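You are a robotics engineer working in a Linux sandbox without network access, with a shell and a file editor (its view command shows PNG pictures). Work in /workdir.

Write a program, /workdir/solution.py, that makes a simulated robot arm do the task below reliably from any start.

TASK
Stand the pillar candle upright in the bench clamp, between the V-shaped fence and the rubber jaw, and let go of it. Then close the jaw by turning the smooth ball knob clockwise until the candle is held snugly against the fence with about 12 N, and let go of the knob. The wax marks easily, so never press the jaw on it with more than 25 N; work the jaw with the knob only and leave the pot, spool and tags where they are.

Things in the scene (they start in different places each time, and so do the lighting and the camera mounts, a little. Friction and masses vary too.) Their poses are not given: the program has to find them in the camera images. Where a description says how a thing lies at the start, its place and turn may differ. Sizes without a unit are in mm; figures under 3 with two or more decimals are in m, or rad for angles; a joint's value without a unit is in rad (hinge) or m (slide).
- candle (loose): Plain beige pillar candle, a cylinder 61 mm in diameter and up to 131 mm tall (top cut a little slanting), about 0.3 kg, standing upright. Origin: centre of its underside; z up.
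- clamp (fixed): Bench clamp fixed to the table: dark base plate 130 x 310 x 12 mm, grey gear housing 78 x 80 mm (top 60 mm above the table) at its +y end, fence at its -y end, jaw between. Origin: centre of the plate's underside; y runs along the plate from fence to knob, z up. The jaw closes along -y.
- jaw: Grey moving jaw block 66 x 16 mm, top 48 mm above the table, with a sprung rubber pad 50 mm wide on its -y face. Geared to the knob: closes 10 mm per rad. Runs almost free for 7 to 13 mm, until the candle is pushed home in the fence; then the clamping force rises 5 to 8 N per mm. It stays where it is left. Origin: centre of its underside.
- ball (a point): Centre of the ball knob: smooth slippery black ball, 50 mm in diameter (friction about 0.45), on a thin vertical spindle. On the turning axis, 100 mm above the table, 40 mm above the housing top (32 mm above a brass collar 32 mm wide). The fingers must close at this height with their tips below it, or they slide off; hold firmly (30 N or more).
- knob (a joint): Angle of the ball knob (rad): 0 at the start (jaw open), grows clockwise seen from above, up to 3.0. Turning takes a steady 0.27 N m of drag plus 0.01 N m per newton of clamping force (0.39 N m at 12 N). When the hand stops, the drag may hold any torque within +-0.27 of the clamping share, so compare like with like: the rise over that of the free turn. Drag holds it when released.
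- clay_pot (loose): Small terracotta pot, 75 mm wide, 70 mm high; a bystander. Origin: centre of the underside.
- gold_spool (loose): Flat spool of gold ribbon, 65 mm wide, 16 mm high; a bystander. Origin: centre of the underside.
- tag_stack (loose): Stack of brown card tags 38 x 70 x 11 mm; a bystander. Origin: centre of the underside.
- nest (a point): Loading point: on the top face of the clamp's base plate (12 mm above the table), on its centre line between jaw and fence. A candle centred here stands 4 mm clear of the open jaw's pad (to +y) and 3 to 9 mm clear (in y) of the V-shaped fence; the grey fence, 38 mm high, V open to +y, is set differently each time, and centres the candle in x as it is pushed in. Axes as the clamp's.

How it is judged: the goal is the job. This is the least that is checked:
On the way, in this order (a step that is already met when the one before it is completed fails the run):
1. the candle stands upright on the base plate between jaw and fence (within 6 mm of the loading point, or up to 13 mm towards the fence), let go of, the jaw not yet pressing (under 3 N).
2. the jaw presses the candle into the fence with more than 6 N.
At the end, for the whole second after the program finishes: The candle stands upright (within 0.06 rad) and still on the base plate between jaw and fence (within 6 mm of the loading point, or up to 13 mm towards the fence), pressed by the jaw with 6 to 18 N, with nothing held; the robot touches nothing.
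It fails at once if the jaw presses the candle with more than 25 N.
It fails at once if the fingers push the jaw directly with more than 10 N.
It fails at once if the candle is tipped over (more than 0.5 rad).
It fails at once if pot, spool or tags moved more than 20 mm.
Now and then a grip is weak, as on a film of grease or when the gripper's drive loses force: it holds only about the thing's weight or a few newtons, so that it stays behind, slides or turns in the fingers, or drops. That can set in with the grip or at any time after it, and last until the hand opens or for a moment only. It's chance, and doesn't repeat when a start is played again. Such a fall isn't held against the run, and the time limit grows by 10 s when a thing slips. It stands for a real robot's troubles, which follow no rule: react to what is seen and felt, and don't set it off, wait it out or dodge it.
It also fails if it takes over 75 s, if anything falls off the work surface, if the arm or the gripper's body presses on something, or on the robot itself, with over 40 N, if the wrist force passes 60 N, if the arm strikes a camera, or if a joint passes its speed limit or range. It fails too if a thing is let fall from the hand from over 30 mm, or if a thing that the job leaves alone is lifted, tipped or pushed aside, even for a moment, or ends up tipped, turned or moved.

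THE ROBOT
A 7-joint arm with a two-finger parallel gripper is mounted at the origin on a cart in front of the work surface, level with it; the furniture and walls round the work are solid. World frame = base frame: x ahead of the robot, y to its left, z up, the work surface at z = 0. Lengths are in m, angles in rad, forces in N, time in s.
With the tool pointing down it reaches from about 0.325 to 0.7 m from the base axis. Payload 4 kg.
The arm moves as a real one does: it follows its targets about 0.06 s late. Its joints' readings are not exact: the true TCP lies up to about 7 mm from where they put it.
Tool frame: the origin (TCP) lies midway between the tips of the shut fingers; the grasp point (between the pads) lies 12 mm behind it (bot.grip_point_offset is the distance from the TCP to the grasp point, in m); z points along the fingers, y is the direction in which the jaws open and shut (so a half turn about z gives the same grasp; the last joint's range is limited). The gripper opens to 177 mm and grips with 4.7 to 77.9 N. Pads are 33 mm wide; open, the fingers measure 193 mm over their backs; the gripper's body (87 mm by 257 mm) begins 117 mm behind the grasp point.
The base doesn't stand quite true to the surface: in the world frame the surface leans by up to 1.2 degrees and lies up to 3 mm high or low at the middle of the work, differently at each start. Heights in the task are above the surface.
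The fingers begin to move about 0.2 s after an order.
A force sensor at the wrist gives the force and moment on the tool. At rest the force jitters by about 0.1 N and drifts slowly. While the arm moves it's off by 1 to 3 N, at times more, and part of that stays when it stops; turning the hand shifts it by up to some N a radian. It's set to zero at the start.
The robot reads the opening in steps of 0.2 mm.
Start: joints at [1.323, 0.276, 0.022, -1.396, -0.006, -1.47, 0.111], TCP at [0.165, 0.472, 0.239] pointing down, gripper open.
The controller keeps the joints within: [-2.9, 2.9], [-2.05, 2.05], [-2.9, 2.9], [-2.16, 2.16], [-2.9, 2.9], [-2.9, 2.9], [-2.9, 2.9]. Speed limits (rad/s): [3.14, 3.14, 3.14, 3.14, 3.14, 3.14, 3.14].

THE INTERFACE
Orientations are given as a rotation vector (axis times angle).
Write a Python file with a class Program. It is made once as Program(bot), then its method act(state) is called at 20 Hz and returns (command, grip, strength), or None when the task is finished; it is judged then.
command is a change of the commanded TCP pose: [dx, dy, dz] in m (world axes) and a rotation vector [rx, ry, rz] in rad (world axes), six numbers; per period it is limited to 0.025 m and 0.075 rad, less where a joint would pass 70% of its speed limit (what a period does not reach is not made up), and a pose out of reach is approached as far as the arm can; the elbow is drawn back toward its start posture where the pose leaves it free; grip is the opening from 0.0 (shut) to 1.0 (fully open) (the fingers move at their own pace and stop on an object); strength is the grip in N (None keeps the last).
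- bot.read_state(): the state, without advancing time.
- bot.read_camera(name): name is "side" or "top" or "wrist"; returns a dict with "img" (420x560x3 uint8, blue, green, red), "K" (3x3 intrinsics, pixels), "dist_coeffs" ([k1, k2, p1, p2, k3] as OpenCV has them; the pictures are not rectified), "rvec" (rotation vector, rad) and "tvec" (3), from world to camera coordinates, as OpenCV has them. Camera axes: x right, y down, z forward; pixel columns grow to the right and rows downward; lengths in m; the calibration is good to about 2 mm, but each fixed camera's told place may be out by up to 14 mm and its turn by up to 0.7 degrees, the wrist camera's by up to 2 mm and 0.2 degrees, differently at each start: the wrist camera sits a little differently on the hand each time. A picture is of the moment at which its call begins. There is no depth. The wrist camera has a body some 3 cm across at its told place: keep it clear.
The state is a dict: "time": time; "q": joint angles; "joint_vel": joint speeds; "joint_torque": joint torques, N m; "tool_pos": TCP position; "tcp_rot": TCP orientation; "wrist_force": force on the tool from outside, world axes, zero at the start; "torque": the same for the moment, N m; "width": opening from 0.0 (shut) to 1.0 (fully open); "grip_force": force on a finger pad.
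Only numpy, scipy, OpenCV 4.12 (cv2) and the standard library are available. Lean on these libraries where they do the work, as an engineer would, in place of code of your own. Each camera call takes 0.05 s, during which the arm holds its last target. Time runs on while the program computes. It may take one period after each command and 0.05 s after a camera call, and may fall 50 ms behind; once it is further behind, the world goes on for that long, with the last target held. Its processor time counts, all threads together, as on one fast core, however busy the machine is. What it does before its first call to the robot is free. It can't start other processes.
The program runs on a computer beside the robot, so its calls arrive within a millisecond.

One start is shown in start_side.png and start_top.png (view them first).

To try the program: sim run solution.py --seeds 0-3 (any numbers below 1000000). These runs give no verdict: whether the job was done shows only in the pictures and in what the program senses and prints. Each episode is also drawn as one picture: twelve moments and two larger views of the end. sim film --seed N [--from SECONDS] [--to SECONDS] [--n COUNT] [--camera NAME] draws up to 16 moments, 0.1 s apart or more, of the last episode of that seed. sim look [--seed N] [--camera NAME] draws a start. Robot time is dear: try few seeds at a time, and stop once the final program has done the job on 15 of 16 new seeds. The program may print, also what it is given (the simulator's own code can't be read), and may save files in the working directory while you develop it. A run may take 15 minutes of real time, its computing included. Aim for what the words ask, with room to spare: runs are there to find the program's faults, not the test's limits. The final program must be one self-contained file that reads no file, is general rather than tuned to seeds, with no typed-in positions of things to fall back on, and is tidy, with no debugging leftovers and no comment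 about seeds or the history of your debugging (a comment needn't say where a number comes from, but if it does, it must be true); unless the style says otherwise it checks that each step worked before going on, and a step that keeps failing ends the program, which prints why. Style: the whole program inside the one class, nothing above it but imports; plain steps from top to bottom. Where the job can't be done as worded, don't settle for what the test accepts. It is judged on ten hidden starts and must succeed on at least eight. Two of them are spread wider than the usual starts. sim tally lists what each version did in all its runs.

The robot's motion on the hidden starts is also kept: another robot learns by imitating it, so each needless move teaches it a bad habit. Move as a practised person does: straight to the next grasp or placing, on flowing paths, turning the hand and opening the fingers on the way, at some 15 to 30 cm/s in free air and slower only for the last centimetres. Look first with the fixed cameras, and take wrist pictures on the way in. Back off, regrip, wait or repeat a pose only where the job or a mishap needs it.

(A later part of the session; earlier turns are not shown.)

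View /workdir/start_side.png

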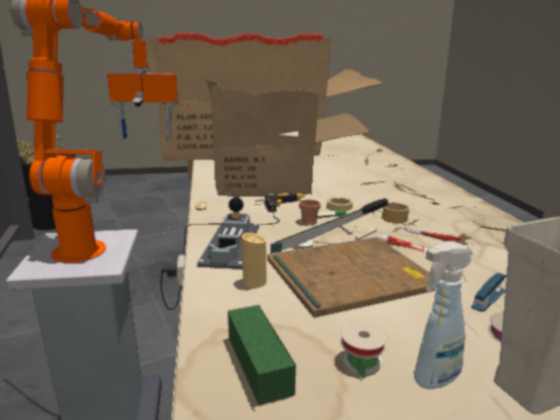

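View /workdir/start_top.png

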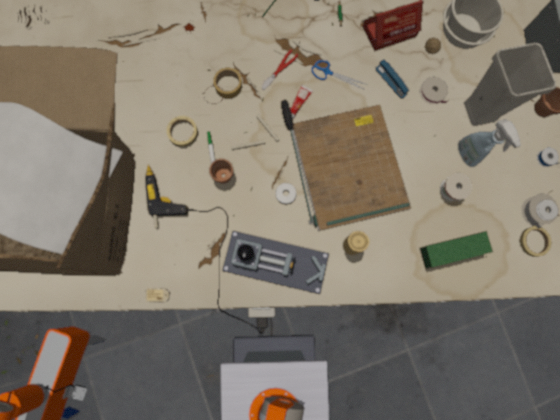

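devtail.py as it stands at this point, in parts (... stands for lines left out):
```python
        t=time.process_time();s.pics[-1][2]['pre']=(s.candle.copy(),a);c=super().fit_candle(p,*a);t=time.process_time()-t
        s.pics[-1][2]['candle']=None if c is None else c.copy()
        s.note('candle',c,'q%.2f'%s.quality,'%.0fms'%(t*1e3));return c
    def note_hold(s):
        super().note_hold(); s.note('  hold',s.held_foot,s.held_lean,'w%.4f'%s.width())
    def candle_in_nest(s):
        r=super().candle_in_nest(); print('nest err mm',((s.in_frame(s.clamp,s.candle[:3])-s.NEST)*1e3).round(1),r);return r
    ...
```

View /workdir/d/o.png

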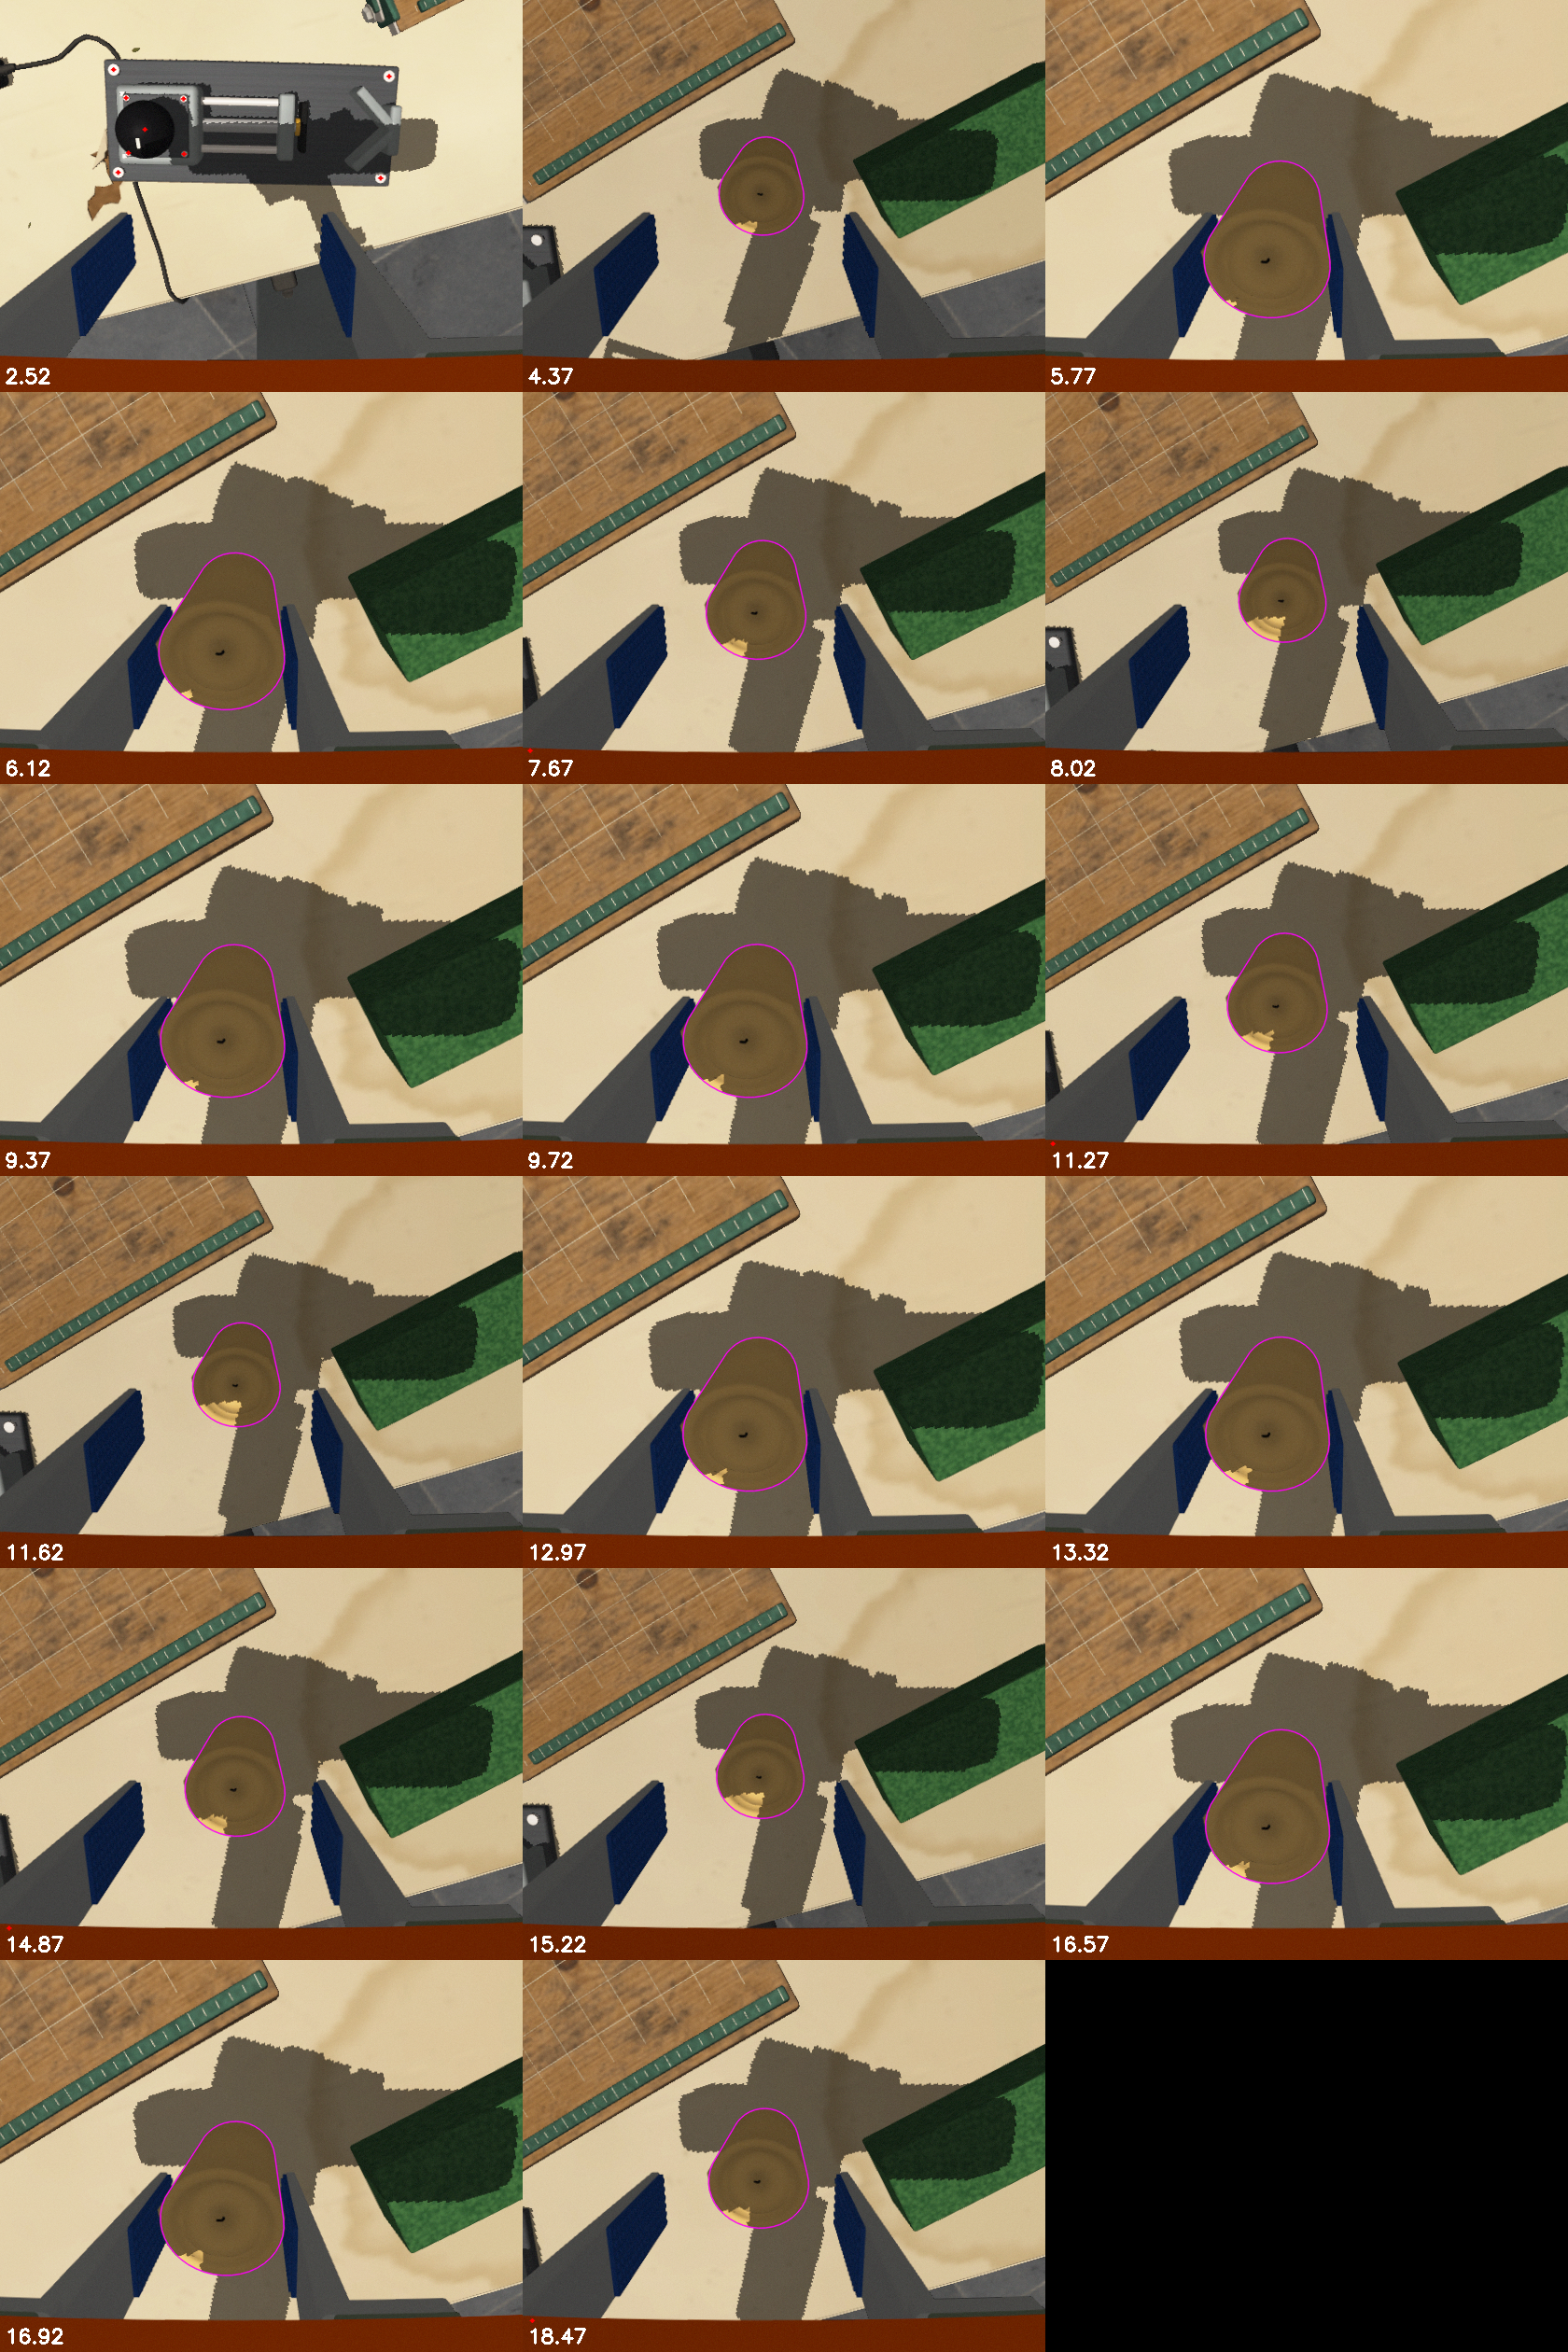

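```bash
cd /workdir; python3 - <<'E'
s=open('solution.py').read()
def R(a,b,n=1):
    global s
    assert s.count(a)>=1,a
    s=s.replace(a,b)
R('''    TRIES = 4
''','''    START = np.array([0.165, 0.472, 0.239])     # the controller's first target; the arm sags a little below it
    TRIES = 4
''')
R('''        self.target = self.hand_pose()
        self.goal = self.target.copy()
        self.past_target = self.target.copy()
''','''        self.target = np.r_[self.START, 0, 0, self.hand_pose()[5]]
        self.goal = self.target.copy()
''')
R('self.bot.read_camera("wrist")','self.look()')
R('''        yield from self.wait(0.45)
        self.glide(self.hand_over(self.candle, self.GRASP_HEIGHT) - self.servo_error(), 0.3)
        yield from self.wait(0.15)
''','''        yield from self.wait(0.55)
''')
R('''        yield from self.wait(0.4)
        self.glide(self.hand_for_ball(0.0) - self.servo_error(), 0.25)
        yield from self.wait(0.25)
''','''        yield from self.wait(0.55)
''')
R(' - self.servo_error()','')
a=s.index('    def servo_error');b=s.index('    def pressing');s=s[:a]+s[b:]
R('''        self.past_target, self.target = self.target, self.target + step
        self.velocity = step / self.PERIOD
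        turn = self.rotation(self.target) * self.rotation(self.past_target).inv()
''','''        turn = self.rotation(self.target + step) * self.rotation(self.target).inv()
        self.target = self.target + step
        self.velocity = step / self.PERIOD
''')
R('''        self.measure_standing_candle(self.look(), 0.01)
        self.note_hold()
''','''        picture = self.look()
        self.measure_standing_candle(picture, 0.01)
        self.note_hold(picture["hand"])
''')
R('''    def note_hold(self):
        hand = self.hand_pose()
''','''    def note_hold(self, hand):
''')
R('''    def update_candle_from_hand(self):
        hand = self.hand_pose()
''','''    def update_candle_from_hand(self, hand):
''')
R('''        self.update_candle_from_hand()
        self.opening''','''        self.update_candle_from_hand(self.hand_pose())
        self.opening''')
R('''        self.update_candle_from_hand()
        along, across, up = self.rotation(self.hand_pose())''','''        self.update_candle_from_hand(picture["hand"])
        along, across, up = self.rotation(picture["hand"])''')
R('''        self.note_hold()
''','''        self.note_hold(picture["hand"])
''')
R('''    @staticmethod
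    def project(''','''    def look(self):
        """A wrist picture, with the hand's pose at that moment."""
        hand = self.hand_pose()
        return {**self.bot.read_camera("wrist"), "hand": hand}

    @staticmethod
    def soften(errors):
        """Errors in units of their spread, the large ones shrunk so that outliers weigh little."""
        return np.sign(errors) * 2 * np.sqrt(np.log1p((errors / 2) ** 2))

    @staticmethod
    def project(''')
R('np.r_[(pixels - found[seen]).ravel() / 0.3,','np.r_[self.soften((pixels - found[seen]).ravel() / 0.25),')
R('pose, loss="soft_l1", x_scale=0.002, max_nfev=12','pose, x_scale=0.002, max_nfev=20')
R('''            pixels = pixels[steps > 0.1]

            def misfit(change):
                polygon = self.candle_outline(picture, self.candle + change @ ways)
                normals = self.outward(polygon)
                return np.r_[np.max(pixels @ normals.T - np.sum(polygon * normals, axis=1), axis=1), change]

            fit = least_squares(misfit, change, loss="soft_l1", max_nfev=8, ftol=1e-2)
            change = fit.x
        self.quality = np.sum(abs(fit.fun[:len(pixels)]) < 2) / len(steps)
''','''            pixels = pixels[steps > 0.1]
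            # The melted rim is uneven, so it counts for less than the sides and the foot.
            top = self.in_world(np.r_[(self.candle + change @ ways)[:5], 0], [0, 0, self.HEIGHT])
            on_rim = (np.linalg.norm(pixels - self.project(picture, top), axis=1)
                      < 1.2 * self.RADIUS * self.pixels_per_metre(picture, top))
            blur = np.where(on_rim, 3.0, 1.0)

            def gaps(change):
                polygon = self.candle_outline(picture, self.candle + change @ ways)
                normals = self.outward(polygon)
                return np.max(pixels @ normals.T - np.sum(polygon * normals, axis=1), axis=1) / blur

            change = least_squares(lambda c: np.r_[self.soften(gaps(c)), c], change, max_nfev=8, ftol=1e-2).x
        self.quality = np.sum(abs(gaps(change)) < 1.2) / len(steps)
''')
R('[reach, reach, 0.002, 0.003, 0.003, 0.002, 0.15, 0.15]','[reach, reach, 0.002, 0.002, 0.002, 0.003, 0.1, 0.1]')
open('solution.py','w').write(s)
s=open('devtail.py').read()
R('def note_hold(s):','def note_hold(s,h):');R('note_hold();','note_hold(h);')
open('devtail.py','w').write(s)
E
bash go.sh 0; python3 show.py 1; python3 show.py 1 7 30 | cut -c1-150
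```

View /workdir/d/o.png

```text
seed 0: ran (16.82 s, 0.17 s of it while the program computed)
  peaks (forces smoothed over 0.04 s; joint_speed as a share of its limit): {'wrist_N': 12.54, 'joint_speed': 0.23}
  printed:
    nest err mm [ 0.8 -0.4  1.2] True
    Clamped with about 11.6 N after 0.94 rad.
    saved 1
seed 0 drawn, picture: /workdir/pics/film_17_0.png
1 run
2.52 clamp True [ 0.4969  0.0251 -0.001   0.0143  0.0001 -0.2828] 18ms
4.37 candle [ 0.5078 -0.3791 -0.0065  0.016  -0.0003  0.1232  0.0244 -0.1181] q1.00 23ms
5.72 candle [ 0.5074 -0.3785 -0.0048  0.0168 -0.0006  0.1237  0.0903 -0.1073] q1.00 19ms
5.72   hold [-0.0002  0.0007 -0.0836] [ 0.0012 -0.0037] w0.0604
6.07 candle [ 0.5047 -0.376   0.0105  0.0211  0.0049  0.1237  0.0903 -0.1073] q1.00 12ms
6.07   hold [-0.0001  0.0006 -0.0832] [ 0.0015 -0.0027] w0.0604
7.87 clamp True [ 0.4962  0.0253  0.0007  0.0144 -0.0002 -0.2818] 12ms
7.87 candle [ 0.4739 -0.0778  0.0813  0.0159 -0.0015  0.1237  0.0903 -0.1073] q1.00 12ms
7.87   hold [-0.0003  0.0007 -0.0836] [ 0.0019 -0.0012] w0.0604
8.27 clamp True [ 0.4961  0.0252  0.0009  0.0152  0.0008 -0.2808] 8ms
8.27 candle [ 0.472  -0.064   0.0631  0.0128 -0.0059  0.1237  0.0903 -0.1073] q1.00 12ms
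8.27   hold [ 0.      0.0007 -0.0835] [ 0.0012 -0.0037] w0.0604
10.12 clamp True [ 0.4962  0.0254  0.0006  0.0178 -0.0038 -0.2832] 12ms
10.12 candle [ 0.471  -0.0642  0.0121  0.0196 -0.0039  0.1225  0.1421 -0.1718] q0.93 12ms
11.12 clamp True [ 0.4949  0.0233 -0.001   0.0186 -0.001  -0.2828] 16ms
7.02 carry_to [ 497.7 -288.4  164.6] [-3.8 27.7 -1.4] yaw-0.283 q7 -0.162 [ 0.1 -1.3 -2.8] [-0.122 -0.031 -0.001] w60.4 g20.0
7.07 carry_to [ 496.2 -275.1  164.7] [-4.  28.3 -1.5] yaw-0.283 q7 -0.142 [-0.3 -1.3 -2.7] [-0.11  -0.018  0.005] w60.4 g20.0
7.12 carry_to [ 494.7 -261.4  164.7] [-4.1 28.6 -1.5] yaw-0.283 q7 -0.120 [-0.4  0.5 -2.4] [-0.085 -0.028 -0.002] w60.4 g20.0
7.17 carry_to [ 493.2 -247.2  164.8] [-4.3 28.5 -1.6] yaw-0.283 q7 -0.098 [ 0.7  1.5 -0.7] [-0.085 -0.03  -0.01 ] w60.4 g20.0
7.22 carry_to [ 491.8 -232.7  164.8] [-4.5 28.1 -1.7] yaw-0.283 q7 -0.074 [-0.3  0.6 -3.9] [-0.09  -0.017 -0.008] w60.4 g20.0
7.27 carry_to [ 490.4 -217.8  164.8] [-4.8 27.1 -1.7] yaw-0.283 q7 -0.049 [-0.6  0.7 -4. ] [-0.105 -0.007 -0.008] w60.4 g20.0
7.32 carry_to [ 488.7 -203.7  164.9] [-4.6 26.8 -1.8] yaw-0.283 q7 -0.025 [ 1.5  0.5 -3.3] [-0.041 -0.031 -0.009] w60.4 g20.0
7.37 carry_to [ 486.8 -189.9  164.9] [-4.3 26.3 -1.9] yaw-0.283 q7 0.001 [ 1.2 -0.5 -3.2] [-0.07  -0.004 -0.014] w60.4 g20.0
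7.42 carry_to [ 485.2 -176.   164.9] [-4.3 25.4 -1.9] yaw-0.283 q7 0.028 [-1.3  0.3 -2.8] [-0.03  -0.021 -0.008] w60.4 g20.0
7.47 carry_to [ 483.7 -162.6  164.9] [-4.2 24.3 -1.9] yaw-0.283 q7 0.054 [-0.7  1.3 -3.8] [-0.024 -0.031 -0.013] w60.4 g20.0
7.52 carry_to [ 482.2 -149.6  164.9] [-4.  23.1 -1.9] yaw-0.283 q7 0.080 [ 0.6 -0.3 -3.9] [-0.018 -0.028 -0.009] w60.4 g20.0
7.57 carry_to [ 480.7 -137.2  164.9] [-3.8 21.7 -2. ] yaw-0.283 q7 0.105 [ 0.9  0.5 -5.1] [-0.017 -0.012 -0.015] w60.4 g20.0
7.62 carry_to [ 479.3 -125.4  164.9] [-3.6 20.  -2. ] yaw-0.283 q7 0.129 [ 0.2 -0.2 -4.7] [-0.005 -0.028 -0.011] w60.4 g20.0
7.67 carry_to [ 478.  -114.4  165. ] [-3.4 18.2 -2. ] yaw-0.283 q7 0.153 [-1.1  0.3 -5. ] [ 0.024 -0.014 -0.012] w60.4 g20.0
7.72 carry_to [ 476.8 -104.2  164.9] [-3.1 16.1 -2. ] yaw-0.283 q7 0.174 [ 0.   0.8 -4.2] [ 0.014 -0.013 -0.013] w60.4 g20.0
7.77 carry_to [475.7 -94.9 164.9] [-2.9 13.9 -2. ] yaw-0.283 q7 0.194 [-0.5  0.8 -3.5] [ 0.031 -0.02  -0.011] w60.4 g20.0
7.82 carry_to [474.7 -86.7 164.9] [-2.6 11.4 -2. ] yaw-0.283 q7 0.211 [ 0.8  1.  -4.1] [ 0.011 -0.01  -0.011] w60.4 g20.0
7.87 lower_in [473.9 -79.7 164.9] [-2.3  8.8 -2.8] yaw-0.283 q7 0.225 [ 0.7  0.5 -2.7] [ 0.073 -0.002 -0.011] w60.4 g20.0
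7.97 lower_in [472.6 -73.1 164.3] [-1.3  5.1 -4.4] yaw-0.283 q7 0.237 [ 0.2 -1.3 -3.2] [-0.161 -0.007 -0.013] w60.4 g20.0
8.02 lower_in [472.3 -72.5 163. ] [-1.2  6.  -6.3] yaw-0.283 q7 0.243 [ 0.1 -1.6 -3.1] [-0.08  -0.036 -0.014] w60.4 g20.0
8.07 lower_in [472.  -70.6 160.7] [-1.   4.2 -7.8] yaw-0.283 q7 0.248 [-0.4 -0.8 -2.9] [-0.24   0.009 -0.009] w60.4 g20.0
8.12 lower_in [471.8 -67.3 157.7] [-1.   1.  -8.8] yaw-0.283 q7 0.250 [-0.4 -0.1 -3.7] [-0.034 -0.005 -0.014] w60.4 g20.0
8.17 lower_in [471.8 -65.3 154.8] [-1.1 -0.9 -9.6] yaw-0.283 q7 0.250 [-0.6  1.1 -2.4] [ 0.196 -0.013 -0.004] w60.4 g20.0
8.22 lower_in [471.8 -65.7 150.7] [-1.1 -0.5 -8.8] yaw-0.283 q7 0.250 [-0.4 -0.2 -3.2] [-0.086 -0.019 -0.002] w60.4 g20.0
8.27 lower_in [471.6 -65.6 146.6] [-1.  -0.6 -7.3] yaw-0.283 q7 0.250 [ 0.8 -0.7 -4.2] [-0.082 -0.021 -0.007] w60.4 g20.0
8.37 lower_in [471.  -65.5 142.1] [-0.4 -0.6 -4.6] yaw-0.283 q7 0.249 [ 0.  -1.4 -2.8] [-0.059 -0.006 -0.009] w60.4 g20.0
8.42 lower_in [471.1 -66.  140.1] [-0.5 -0.2 -4.3] yaw-0.283 q7 0.248 [-0.1 -1.1 -3. ] [-0.122 -0.024 -0.007] w60.4 g20.0
8.47 lower_in [471.2 -66.  137.8] [-0.6 -0.1 -3.8] yaw-0.283 q7 0.248 [-0.  -0.9 -4.1] [-0.062 -0.029 -0.016] w60.4 g20.0
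8.52 lower_in [471.2 -66.1 135.9] [-0.6 -0.1 -4.3] yaw-0.283 q7 0.247 [ 0.   0.  -3.5] [-0.058 -0.028 -0.011] w60.4 g20.0
8.57 lower_in [471.3 -66.2 133.9] [-0.7  0.  -5.4] yaw-0.283 q7 0.246 [ 0.9 -0.8 -3.9] [-0.067 -0.025 -0.016] w60.4 g20.0
8.62 lower_in [471.4 -66.3 131.4] [-0.8  0.1 -6.4] yaw-0.283 q7 0.246 [ 0.6 -1.9 -3.8] [-0.066 -0.026 -0.009] w60.4 g20.0
8.67 lower_in [471.4 -66.3 128.2] [-0.8  0.2 -6.7] yaw-0.283 q7 0.245 [ 0.5 -1.4 -4.3] [-0.07  -0.033 -0.01 ] w60.4 g20.0
8.72 lower_in [471.2 -66.2 124.6] [-0.6  0.2 -6.4] yaw-0.283 q7 0.244 [ 0.8 -1.  -2.4] [-0.067 -0.044 -0.008] w60.4 g20.0
8.77 lower_in [471.  -66.2 121. ] [-0.4  0.2 -5.8] yaw-0.283 q7 0.244 [ 1.9 -0.7 -4.2] [-0.071 -0.034 -0.009] w60.4 g20.0
8.82 lower_in [470.9 -66.2 117.7] [-0.3  0.2 -5.7] yaw-0.283 q7 0.243 [ 0.3 -0.1 -4.8] [-0.056 -0.024 -0.004] w60.4 g20.0
8.87 lower_in [470.9 -66.1 114.6] [-0.3  0.2 -5.7] yaw-0.283 q7 0.243 [-0.2 -0.5 -4.4] [-0.064 -0.039 -0.006] w60.4 g20.0
8.92 lower_in [471.  -66.1 111.4] [-0.4  0.2 -5.6] yaw-0.283 q7 0.243 [ 0.  -0.7 -2.8] [-0.068 -0.047 -0.004] w60.4 g20.0
8.97 lower_in [470.9 -66.  108.3] [-0.3  0.2 -5.3] yaw-0.283 q7 0.242 [-0.2 -1.9 -2.7] [-0.077 -0.033 -0.001] w60.4 g20.0
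9.02 lower_in [470.9 -66.  105.2] [-0.3  0.2 -4.7] yaw-0.283 q7 0.242 [-0.  -0.8 -3.4] [-0.071 -0.028 -0.004] w60.4 g20.0
9.07 lower_in [470.8 -65.9 102.4] [-0.2  0.2 -4. ] yaw-0.283 q7 0.242 [-0.4 -1.3 -3.5] [-0.074 -0.031 -0.008] w60.4 g20.0
9.12 lower_in [470.8 -65.8  99.9] [-0.2  0.1 -3. ] yaw-0.283 q7 0.242 [-0.1 -1.1 -3.4] [-0.063 -0.041 -0.006] w60.4 g20.0
9.17 lower_in [470.8 -65.8  97.9] [-0.2  0.1 -1.8] yaw-0.283 q7 0.241 [ 0.8 -0.7 -4.1] [-0.061 -0.036 -0.013] w60.4 g20.0
9.22 lower_in [470.8 -65.8  96.3] [-0.1  0.1 -0.8] yaw-0.283 q7 0.241 [ 0.1 -1.3 -4.4] [-0.063 -0.029 -0.011] w60.4 g20.0
9.27 lower_in [470.8 -65.8  95.4] [-0.2  0.1 -0.5] yaw-0.283 q7 0.241 [ 0.7 -0.6 -3.5] [-0.05  -0.032 -0.007] w60.4 g20.0
9.32 lower_in [470.9 -65.8  95. ] [-0.3  0.1 -0.6] yaw-0.283 q7 0.241 [ 0.5 -0.6 -3.5] [-0.057 -0.036 -0.009] w60.4 g20.0
9.37 let_go_o [471.  -65.9  94.8] [-0.4  0.2 -0.4] yaw-0.283 q7 0.240 [ 0.6 -0.3  0.1] [ 0.093 -0.002  0.001] w60.4 g20.0
9.42 let_go_o [471.  -65.9  94.8] [-0.3  0.2 -0.4] yaw-0.283 q7 0.239 [ 0.2 -0.3  2.3] [ 0.116 -0.015 -0.015] w60.4 g20.0
9.47 let_go_o [471.  -65.9  94.8] [-0.3  0.2 -0.4] yaw-0.283 q7 0.239 [ 0.2 -0.5  2.2] [ 0.116 -0.006  0.   ] w60.4 g20.0
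9.52 let_go_o [471.  -65.9  94.8] [-0.3  0.2 -0.4] yaw-0.283 q7 0.239 [ 0.2 -0.4  2.5] [ 0.114 -0.013 -0.006] w60.4 g20.0
9.57 let_go_o [471.  -65.9  94.8] [-0.3  0.2 -0.4] yaw-0.283 q7 0.239 [ 0.3 -0.4  3.4] [ 0.134 -0.024 -0.003] w60.4 g20.0
9.62 let_go_o [470.9 -66.   94.3] [-0.3  0.2  0.1] yaw-0.283 q7 0.239 [ 1.1 -0.8 -0.4] [-0.079 -0.031 -0.006] w64.6 g0.0
9.67 let_go_o [471. -66.  94.] [-0.3  0.2  1.7] yaw-0.283 q7 0.239 [ 0.3 -1.1 -0.2] [-0.081 -0.02  -0.009] w72.7 g0.0
9.72 let_go_o [471.1 -65.9  93.9] [-0.5  0.2  5.6] yaw-0.283 q7 0.239 [ 0.1 -1.  -0.9] [-0.084 -0.027 -0.007] w81.9 g0.0
9.77 let_go_o [471.  -65.9  94. ] [-0.4  0.2 11.3] yaw-0.283 q7 0.239 [ 1.2 -0.7 -0.6] [-0.092 -0.134 -0.001] w90.1 g0.0
9.82 let_go_o [468.8 -65.7  95.7] [ 1.8 -0.  16.8] yaw-0.283 q7 0.239 [ 0.6 -0.5 -3.2] [-0.059 -0.008 -0.001] w93.3 g0.0
9.87 let_go_o [467.8 -65.6 101.1] [ 2.8 -0.1 19.6] yaw-0.283 q7 0.239 [-0.6 -0.8 -1.8] [-0.074  0.008 -0.01 ] w94.4 g0.0
9.92 let_go_o [468.2 -65.6 108.5] [ 2.4 -0.1 21. ] yaw-0.283 q7 0.239 [ 0.   0.3 -2.1] [-0.067 -0.035 -0.006] w94.7 g0.0
9.97 let_go_o [469.3 -65.6 116.8] [ 1.3 -0.2 21.4] yaw-0.283 q7 0.239 [-1.8  0.4 -2.3] [-0.066 -0.041 -0.009] w94.9 g0.0
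10.02 let_go_o [469.6 -65.5 125.5] [ 1.  -0.2 20.8] yaw-0.283 q7 0.240 [-0.3  1.  -2.3] [-0.062 -0.027 -0.009] w94.9 g0.0
10.07 let_go_o [469.8 -65.4 134.3] [ 0.9 -0.3 19.3] yaw-0.283 q7 0.240 [ 0.7  0.6 -1.7] [-0.071 -0.04  -0.007] w94.9 g0.0
10.12 reach_fo [469.9 -65.4 142.6] [ 1.   0.7 16.7] yaw-0.278 q7 0.241 [ 1.9 -0.7 -1.8] [-0.069 -0.055 -0.008] w94.9 g0.0
10.22 reach_fo [470.4 -65.3 151.8] [ 1.4  3.5 11.1] yaw-0.263 q7 0.241 [-0.1 -0.8 -1.9] [-0.131 -0.081 -0.002] w94.9 g0.0
10.27 reach_fo [469.1 -64.7 155.7] [4.  7.6 8.4] yaw-0.239 q7 0.241 [-1.2 -1.2 -1.5] [-0.081  0.001 -0.012] w94.9 g0.0
10.32 reach_fo [469.4 -64.  160.2] [ 5.5 13.2  3.7] yaw-0.207 q7 0.234 [ 0.1 -2.1  0.4] [-0.103 -0.026 -0.013] w94.9 g0.0
10.37 reach_fo [471.3 -62.1 162.4] [ 5.8 18.9  1.1] yaw-0.168 q7 0.221 [ 0.6 -2.9 -0.5] [-0.168 -0.022 -0.019] w94.9 g0.0
10.42 reach_fo [473.  -56.9 162.7] [ 6.6 22.4  0.4] yaw-0.124 q7 0.204 [-0.  -1.7  0.7] [-0.246 -0.004 -0.006] w90.7 g0.0
10.47 reach_fo [475.1 -47.9 162.7] [ 7.3 23.2  0. ] yaw-0.074 q7 0.184 [ 1.4 -0.4 -0.8] [-0.143 -0.011 -0.017] w87.0 g0.0
10.52 reach_fo [477.9 -37.2 162.9] [ 7.5 23.  -0.7] yaw-0.021 q7 0.161 [ 0.5 -2.7 -0.2] [-0.149 -0.003 -0.011] w85.7 g0.0
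10.57 reach_fo [481.3 -25.3 163. ] [ 7.3 22.3 -1.3] yaw0.036 q7 0.135 [ 0.6 -2.  -0. ] [-0.09  -0.039 -0.005] w85.2 g0.0
10.62 reach_fo [484.6 -13.4 162.9] [ 7.3 21.9 -1.6] yaw0.094 q7 0.106 [ 1.4 -1.4 -0.7] [ 0.076 -0.007 -0.005] w85.0 g0.0
10.67 reach_fo [487.9  -2.5 162.5] [ 7.4 22.8 -1.8] yaw0.154 q7 0.076 [ 2.1 -2.5  2.3] [-0.093 -0.032 -0.004] w85.0 g0.0
10.72 reach_fo [491.1   8.7 162. ] [ 7.5 23.4 -1.9] yaw0.214 q7 0.045 [ 0.7 -2.   2.6] [-0.086 -0.022 -0.003] w85.0 g0.0
10.77 reach_fo [494.6  20.5 161.6] [ 7.4 23.2 -1.9] yaw0.273 q7 0.012 [-1.5 -2.3  0.6] [-0.066 -0.015 -0.008] w85.0 g0.0
10.82 reach_fo [498.1  32.5 161. ] [ 7.1 22.5 -1.9] yaw0.330 q7 -0.021 [-0.6 -3.3 -0.5] [-0.03  -0.02  -0.005] w85.0 g0.0
10.87 reach_fo [501.7  44.3 160.5] [ 6.6 21.5 -1.8] yaw0.385 q7 -0.055 [-1.8 -2.2 -0.8] [-0.04  -0.012 -0.008] w85.0 g0.0
10.92 reach_fo [505.3  55.7 160. ] [ 5.9 20.  -1.8] yaw0.436 q7 -0.088 [ 2.3 -1.5 -0.8] [-0.026 -0.017 -0.006] w85.0 g0.0
10.97 reach_fo [508.9  66.7 159.6] [ 4.9 18.2 -2.4] yaw0.482 q7 -0.120 [ 2.   0.7 -1.4] [ 0.001 -0.105 -0.007] w85.0 g0.0
11.02 reach_fo [511.8  76.8 159.1] [ 4.3 16.1 -4.2] yaw0.523 q7 -0.151 [ 1.3 -0.8  0.9] [-0.    -0.015 -0.004] w85.0 g0.0
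11.07 reach_fo [514.3  85.9 158. ] [ 3.7 13.7 -6.2] yaw0.557 q7 -0.180 [ 2.   0.3 -1.2] [ 0.019 -0.057  0.007] w85.0 g0.0
11.12 reach_fo [515.7  93.8 155.9] [ 3.8 11.1 -8.5] yaw0.583 q7 -0.203 [-0.9 -1.2 -0.5] [ 0.005  0.001 -0.   ] w85.0 g0.0
11.22 reach_fo [516.9 101.8 151.8] [  3.6   6.6 -10.5] yaw0.601 q7 -0.224 [-0.7 -0.   0. ] [-0.088 -0.018 -0.003] w85.0 g0.0
11.27 reach_fo [518.7 102.7 148.7] [  2.2   7.4 -14.5] yaw0.609 q7 -0.234 [-1.6 -1.1  0.8] [-0.125  0.125 -0.001] w85.0 g0.0
11.32 reach_fo [522.6 105.9 143.5] [ -1.7   4.1 -16.9] yaw0.610 q7 -0.244 [-0.7 -1.6  1.4] [-0.054 -0.026 -0.004] w85.0 g0.0
11.37 reach_fo [524.3 109.9 136.3] [ -3.5   0.1 -17.3] yaw0.610 q7 -0.249 [ 0.7  0.1 -0.3] [ 0.079 -0.084  0.009] w85.0 g0.0
11.42 reach_fo [523.4 113.1 128.3] [ -2.8  -3.2 -16.5] yaw0.610 q7 -0.252 [-0.1 -1.4 -2.7] [-0.01   0.012 -0.001] w85.0 g0.0
11.47 reach_fo [523.4 113.6 120.7] [ -2.8  -3.9 -14.9] yaw0.610 q7 -0.253 [ 0.3 -0.4 -2.6] [-0.014 -0.024 -0.003] w85.0 g0.0
11.52 reach_fo [523.1 112.6 113.4] [ -2.6  -3.1 -12.9] yaw0.610 q7 -0.254 [-0.  -0.8 -2.2] [-0.063 -0.011 -0.009] w85.0 g0.0
11.57 reach_fo [522.9 112.1 107.1] [ -2.5  -2.7 -11.5] yaw0.610 q7 -0.255 [-0.4  0.3 -1.1] [-0.027 -0.019 -0.006] w85.0 g0.0
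11.62 reach_fo [522.8 111.4 101.7] [ -2.5  -2.1 -10.3] yaw0.610 q7 -0.255 [-0.4 -0.8 -0.2] [-0.018 -0.021  0.001] w85.0 g0.0
11.67 reach_fo [522.4 110.7  96.5] [-2.2 -1.5 -8.5] yaw0.610 q7 -0.256 [ 0.3 -1.1 -0.1] [-0.05  -0.016  0.003] w85.0 g0.0
11.72 tighten [521.9 110.2  92. ] [-1.7 -1.  -4. ] yaw0.610 q7 -0.256 [ 0.3 -1.2 -0.4] [-0.039 -0.022 -0.005] w85.0 g0.0
11.77 tighten [521.3 109.9  88.6] [-1.1 -0.7 -0.6] yaw0.610 q7 -0.257 [-0.  -0.8 -1.8] [-0.034 -0.006 -0.006] w85.0 g0.0
11.82 tighten [520.8 109.5  87.8] [-0.5 -0.3  0.2] yaw0.610 q7 -0.258 [ 0.1 -0.3 -0.8] [-0.039  0.003 -0.009] w85.0 g0.0
11.87 tighten [520.7 109.4  87.8] [-0.5 -0.1  0.2] yaw0.610 q7 -0.259 [ 0.2 -0.2 -0.5] [-0.036 -0.033 -0.01 ] w85.0 g0.0
11.92 tighten [520.5 109.2  87.6] [-0.2  0.   0.4] yaw0.610 q7 -0.259 [ 1.1 -0.1 -0.3] [-0.034 -0.035 -0.012] w85.0 g0.0
11.97 tighten [520.2 109.1  87.5] [0.1 0.1 0.6] yaw0.610 q7 -0.260 [ 0.8 -0.  -0.8] [-0.04  -0.025 -0.01 ] w80.6 g0.0
12.02 tighten [519.8 109.   87.3] [0.4 0.2 0.8] yaw0.610 q7 -0.261 [ 0.5 -0.5 -1. ] [-0.044 -0.019 -0.002] w72.7 g0.0
12.07 tighten [519.5 108.9  87. ] [0.7 0.4 1. ] yaw0.610 q7 -0.262 [ 0.7 -0.3 -0.8] [-0.037 -0.024 -0.003] w63.3 g0.0
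12.12 tighten [519.2 108.9  86.8] [1.1 0.5 1.2] yaw0.610 q7 -0.263 [ 0.7 -0.2 -0.4] [-0.038 -0.031 -0.002] w53.6 g0.0
12.17 tighten [519.8 108.   86.7] [0.5 1.4 1.3] yaw0.610 q7 -0.264 [ 1.  -0.5 -1.2] [-0.321 -0.349  0.013] w49.2 g20.0
12.22 tighten [519.8 107.9  86.7] [0.4 1.5 1.3] yaw0.604 q7 -0.266 [-0.1  0.4 -0.8] [-0.084 -0.009  0.167] w48.8 g55.0
12.27 tighten [519.8 107.9  86.7] [0.5 1.4 1.2] yaw0.592 q7 -0.266 [ 0.3 -1.2 -2.1] [-0.433 -0.13   0.139] w48.8 g55.0
12.32 tighten [519.8 108.   86.7] [0.5 1.4 1.2] yaw0.574 q7 -0.262 [ 0.6 -0.8 -2.6] [-0.39  -0.114  0.268] w48.8 g55.0
12.37 tighten [519.8 108.   86.7] [0.5 1.4 1.1] yaw0.550 q7 -0.251 [ 0.4 -0.7 -3. ] [-0.403 -0.118  0.269] w48.8 g55.0
12.42 tighten [519.8 108.   86.7] [0.5 1.4 1.1] yaw0.521 q7 -0.235 [-0.6 -0.1 -2.9] [-0.4   -0.105  0.274] w48.8 g55.0
12.47 tighten [519.8 108.   86.7] [0.5 1.4 1.1] yaw0.494 q7 -0.214 [-0.  -0.  -2.2] [-0.411 -0.126  0.274] w48.8 g55.0
12.52 tighten [519.7 108.1  86.7] [0.5 1.4 1. ] yaw0.466 q7 -0.190 [ 0.4 -0.1 -2.6] [-0.424 -0.119  0.277] w48.8 g55.0
12.57 tighten [519.7 108.1  86.7] [0.5 1.4 1. ] yaw0.439 q7 -0.165 [ 0.4  0.4 -2.2] [-0.415 -0.12   0.27 ] w48.8 g55.0
12.62 tighten [519.7 108.2  86.7] [0.6 1.3 0.9] yaw0.411 q7 -0.140 [ 0.  -0.8 -1.4] [-0.415 -0.108  0.282] w48.8 g55.0
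12.67 tighten [519.7 108.2  86.7] [0.6 1.3 0.9] yaw0.384 q7 -0.116 [-0.2 -1.7 -2.3] [-0.402 -0.111  0.274] w48.8 g55.0
12.72 tighten [519.7 108.2  86.7] [0.6 1.2 0.9] yaw0.353 q7 -0.091 [ 0.1 -1.7 -2.1] [-0.389 -0.106  0.265] w48.8 g55.0
12.77 tighten [519.6 108.3  86.7] [0.6 1.2 0.9] yaw0.322 q7 -0.066 [ 0.1 -1.  -1.5] [-0.352 -0.107  0.27 ] w48.8 g55.0
12.82 tighten [519.6 108.3  86.7] [0.6 1.1 0.8] yaw0.292 q7 -0.038 [ 0.1 -1.5 -1.8] [-0.347 -0.094  0.273] w48.8 g55.0
12.87 tighten [519.6 108.4  86.7] [0.6 1.1 0.8] yaw0.262 q7 -0.010 [ 0.1 -1.3 -1.4] [-0.344 -0.092  0.271] w48.8 g55.0
12.92 tighten [519.6 108.4  86.7] [0.7 1.  0.8] yaw0.233 q7 0.017 [ 0.4 -1.7 -1.8] [-0.344 -0.081  0.279] w48.8 g55.0
12.97 tighten [519.5 108.5  86.7] [0.7 1.  0.8] yaw0.203 q7 0.044 [ 1.2 -1.5 -0.2] [-0.329 -0.079  0.269] w48.8 g55.0
13.02 tighten [519.6 108.5  86.7] [0.7 0.9 0.8] yaw0.173 q7 0.071 [ 1.2 -2.4 -1.7] [-0.332 -0.079  0.269] w48.8 g55.0
13.07 tighten [519.5 108.6  86.7] [0.8 0.9 0.8] yaw0.144 q7 0.098 [ 1.2 -0.5 -1. ] [-0.302 -0.075  0.278] w48.8 g55.0
13.12 tighten [519.5 108.6  86.7] [0.8 0.8 0.7] yaw0.115 q7 0.126 [-0.2 -0.6 -0.7] [-0.306 -0.06   0.271] w48.8 g55.0
13.17 tighten [519.5 108.7  86.7] [0.8 0.8 0.8] yaw0.086 q7 0.153 [ 0.  -1.3 -0.4] [-0.294 -0.043  0.279] w48.8 g55.0
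13.22 tighten [519.5 108.8  86.7] [0.8 0.7 0.7] yaw0.056 q7 0.179 [ 0.3 -1.6 -0.6] [-0.298 -0.076  0.263] w48.8 g55.0
13.27 tighten [519.5 108.8  86.7] [0.8 0.6 0.7] yaw0.025 q7 0.206 [-0.3 -0.7 -1.4] [-0.283 -0.053  0.272] w48.8 g55.0
13.32 tighten [519.5 108.8  86.7] [0.7 0.6 0.7] yaw-0.002 q7 0.234 [ 0.2 -1.8 -0.6] [-0.263  0.049  0.29 ] w48.8 g55.0
13.37 tighten [519.5 108.9  86.7] [0.7 0.5 0.7] yaw-0.028 q7 0.261 [ 0.1 -1.2 -0.9] [-0.305  0.082  0.282] w48.8 g55.0
13.42 tighten [519.5 109.   86.7] [0.7 0.5 0.7] yaw-0.051 q7 0.286 [-0.  -0.7  0.1] [-0.291  0.141  0.277] w48.8 g55.0
13.47 tighten [519.5 109.   86.7] [0.7 0.4 0.7] yaw-0.073 q7 0.310 [-0.9 -1.2  0.2] [-0.296  0.096  0.28 ] w48.8 g55.0
13.52 tighten [519.5 109.1  86.7] [0.7 0.4 0.8] yaw-0.096 q7 0.332 [-0.6 -0.4 -0.4] [-0.265  0.074  0.281] w48.8 g55.0
13.57 tighten [519.5 109.1  86.7] [0.7 0.3 0.7] yaw-0.118 q7 0.353 [-0.3 -1.2 -0.9] [-0.266  0.051  0.288] w48.8 g55.0
13.62 tighten [519.6 109.1  86.7] [0.6 0.3 0.7] yaw-0.141 q7 0.374 [-0.3 -1.2 -1.6] [-0.272  0.037  0.289] w48.8 g55.0
13.67 tighten [519.5 109.2  86.7] [0.7 0.3 0.7] yaw-0.163 q7 0.394 [ 0.3 -1.5 -0.6] [-0.244  0.027  0.278] w48.8 g55.0
13.72 tighten [519.6 109.2  86.7] [0.6 0.2 0.7] yaw-0.186 q7 0.415 [-0.2 -0.9 -1. ] [-0.249  0.025  0.276] w48.8 g55.0
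13.77 tighten [519.6 109.2  86.7] [0.6 0.2 0.7] yaw-0.208 q7 0.436 [-0.1 -1.6  0.3] [-0.247  0.023  0.281] w48.8 g55.0
13.82 tighten [519.6 109.3  86.7] [0.6 0.1 0.7] yaw-0.231 q7 0.457 [-0.4 -2.3 -0.7] [-0.25   0.013  0.293] w48.8 g55.0
13.87 tighten [519.6 109.3  86.7] [0.6 0.1 0.7] yaw-0.252 q7 0.478 [-0.5 -1.4 -0.3] [-0.222 -0.001  0.317] w48.8 g55.0
13.92 tighten [519.6 109.4  86.7] [0.5 0.  0.7] yaw-0.270 q7 0.499 [-0.5 -2.4 -0.9] [-0.241 -0.023  0.322] w48.8 g55.0
13.97 tighten [519.6 109.4  86.7] [ 0.5 -0.   0.7] yaw-0.286 q7 0.518 [-0.7 -1.6  0.3] [-0.235 -0.049  0.335] w48.8 g55.0
14.02 tighten [519.6 109.5  86.7] [ 0.5 -0.1  0.7] yaw-0.299 q7 0.535 [ 0.  -1.7 -0.7] [-0.244 -0.074  0.342] w48.8 g55.0
14.07 tighten [519.6 109.5  86.7] [ 0.5 -0.1  0.7] yaw-0.310 q7 0.550 [ 0.5 -1.  -0.4] [-0.242 -0.08   0.348] w48.8 g55.0
14.12 tighten [519.6 109.5  86.7] [ 0.5 -0.2  0.7] yaw-0.319 q7 0.563 [ 0.4 -1.8 -0.6] [-0.244 -0.032  0.365] w48.8 g55.0
14.17 tighten [519.7 109.6  86.7] [ 0.4 -0.2  0.7] yaw-0.325 q7 0.574 [-0.  -1.4 -0.3] [-0.271  0.02   0.368] w48.8 g55.0
14.22 tighten [519.7 109.6  86.7] [ 0.4 -0.2  0.7] yaw-0.331 q7 0.583 [ 0.1 -2.  -0.9] [-0.289  0.049  0.369] w48.8 g55.0
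14.27 tighten [519.7 109.6  86.7] [ 0.4 -0.3  0.7] yaw-0.337 q7 0.590 [-0.4 -2.3 -1. ] [-0.273  0.069  0.377] w48.8 g55.0
14.32 tighten [519.7 109.6  86.7] [ 0.4 -0.3  0.6] yaw-0.343 q7 0.596 [-0.4 -1.8 -0.8] [-0.298  0.07   0.387] w48.8 g55.0
14.37 tighten [519.7 109.6  86.7] [ 0.4 -0.3  0.6] yaw-0.349 q7 0.602 [-0.3 -1.9 -1.1] [-0.275  0.053  0.384] w48.8 g55.0
14.42 withdraw [519.7 109.6  86.7] [ 0.3 -0.4 -1.6] yaw-0.349 q7 0.609 [ 0.2 -2.  -1.2] [-0.275  0.045  0.39 ] w48.8 g55.0
14.47 withdraw [519.7 109.6  86.7] [ 0.3 -0.4 -2.3] yaw-0.349 q7 0.613 [-0.5 -2.2  1.4] [-0.268  0.176  0.392] w48.8 g55.0
14.52 withdraw [519.7 109.6  86.6] [ 0.3 -0.4 -2.2] yaw-0.349 q7 0.615 [-3.9 -1.3  9.7] [-0.097  0.984  0.407] w48.8 g55.0
14.57 withdraw [519.7 109.6  86.5] [ 0.3 -0.4 -2.2] yaw-0.349 q7 0.615 [-5.2 -0.7 11.1] [0.142 1.302 0.408] w48.8 g55.0
14.62 withdraw [519.7 109.6  86.5] [ 0.3 -0.4 -2.2] yaw-0.349 q7 0.616 [-5.7 -1.3 11.9] [-0.055  1.422  0.409] w48.8 g55.0
14.67 withdraw [521.3 109.9  85.9] [-1.3 -0.7 -1.5] yaw-0.349 q7 0.625 [ 0.5 -1.  -0.6] [-0.104 -0.019 -0.007] w53.1 g0.0
14.72 withdraw [523.5 110.7  85.7] [-3.5 -1.4 -0.2] yaw-0.349 q7 0.629 [ 0.9 -0.8  0.4] [-0.041 -0.08  -0.003] w61.1 g0.0
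14.77 withdraw [523.  111.   85.4] [-3.  -1.8  3.4] yaw-0.349 q7 0.628 [ 0.3 -0.1 -0.1] [-0.056  0.005 -0.007] w70.3 g0.0
14.82 withdraw [522.5 110.9  85.4] [-2.6 -1.7  8.4] yaw-0.349 q7 0.626 [ 0.3 -0.3  0.3] [-0.056 -0.021 -0.011] w79.1 g0.0
14.87 withdraw [520.1 110.   86. ] [-0.1 -0.8 14.2] yaw-0.349 q7 0.626 [-0.4 -1.5 -3.8] [-0.09  -0.007 -0.009] w83.0 g0.0
14.92 withdraw [517.1 109.   89.7] [ 2.9  0.2 18. ] yaw-0.349 q7 0.626 [-0.2 -1.8 -3.2] [-0.083 -0.009 -0.01 ] w84.3 g0.0
14.97 withdraw [517.2 108.8  96.3] [ 2.8  0.4 19.6] yaw-0.349 q7 0.626 [-0.4 -0.7 -0.3] [-0.082 -0.019 -0.002] w84.8 g0.0
15.02 withdraw [518.3 109.  104.2] [ 1.7  0.3 20.2] yaw-0.349 q7 0.626 [-0.5 -2.2 -2.4] [-0.075 -0.039 -0.014] w85.0 g0.0
15.07 withdraw [519.5 109.2 112.5] [ 0.5 -0.  20.4] yaw-0.349 q7 0.628 [-0.   0.   0.5] [-0.067 -0.025 -0.009] w85.0 g0.0
15.12 withdraw [519.9 109.3 121.1] [ 0.1 -0.1 19.9] yaw-0.349 q7 0.629 [0.3 0.1 0.1] [-0.062 -0.021 -0.006] w85.0 g0.0
15.17 withdraw [519.9 109.3 129.7] [ 0.1 -0.1 18.8] yaw-0.349 q7 0.631 [-0.8  0.9 -0.2] [-0.073 -0.019 -0.008] w85.0 g0.0
15.22 withdraw [520.1 109.3 138. ] [-0.1 -0.1 16.9] yaw-0.349 q7 0.632 [ 0.8 -0.5 -0.9] [-0.067 -0.019 -0.004] w85.0 g0.0
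15.27 withdraw [520.2 109.4 145.5] [-0.2 -0.2 14.4] yaw-0.349 q7 0.633 [ 0.4 -0.5 -0.4] [-0.079 -0.024 -0.01 ] w85.0 g0.0
15.32 withdraw [520.3 109.4 152. ] [-0.3 -0.2 11.2] yaw-0.349 q7 0.634 [-0.5 -0.7 -0.7] [-0.06  -0.028 -0.016] w85.0 g0.0
15.37 withdraw [520.3 109.4 157.2] [-0.4 -0.2  7.1] yaw-0.349 q7 0.635 [ 0.9 -1.5 -0.1] [-0.076 -0.017  0.   ] w85.0 g0.0
15.42 withdraw [520.4 109.3 160.9] [-0.4 -0.1  3.5] yaw-0.349 q7 0.635 [ 0.2 -1.1  1.5] [-0.063 -0.023 -0.008] w85.0 g0.0
15.47 withdraw [520.4 109.3 162.6] [-0.4 -0.1  1.8] yaw-0.349 q7 0.635 [ 0.3 -0.6  0.1] [-0.075 -0.023 -0.004] w85.0 g0.0
15.52  [520.2 109.3 162.8] [-0.2 -0.   1.6] yaw-0.349 q7 0.635 [-0.3 -0.9 -0.5] [-0.079 -0.006 -0.01 ] w85.0 g0.0
```

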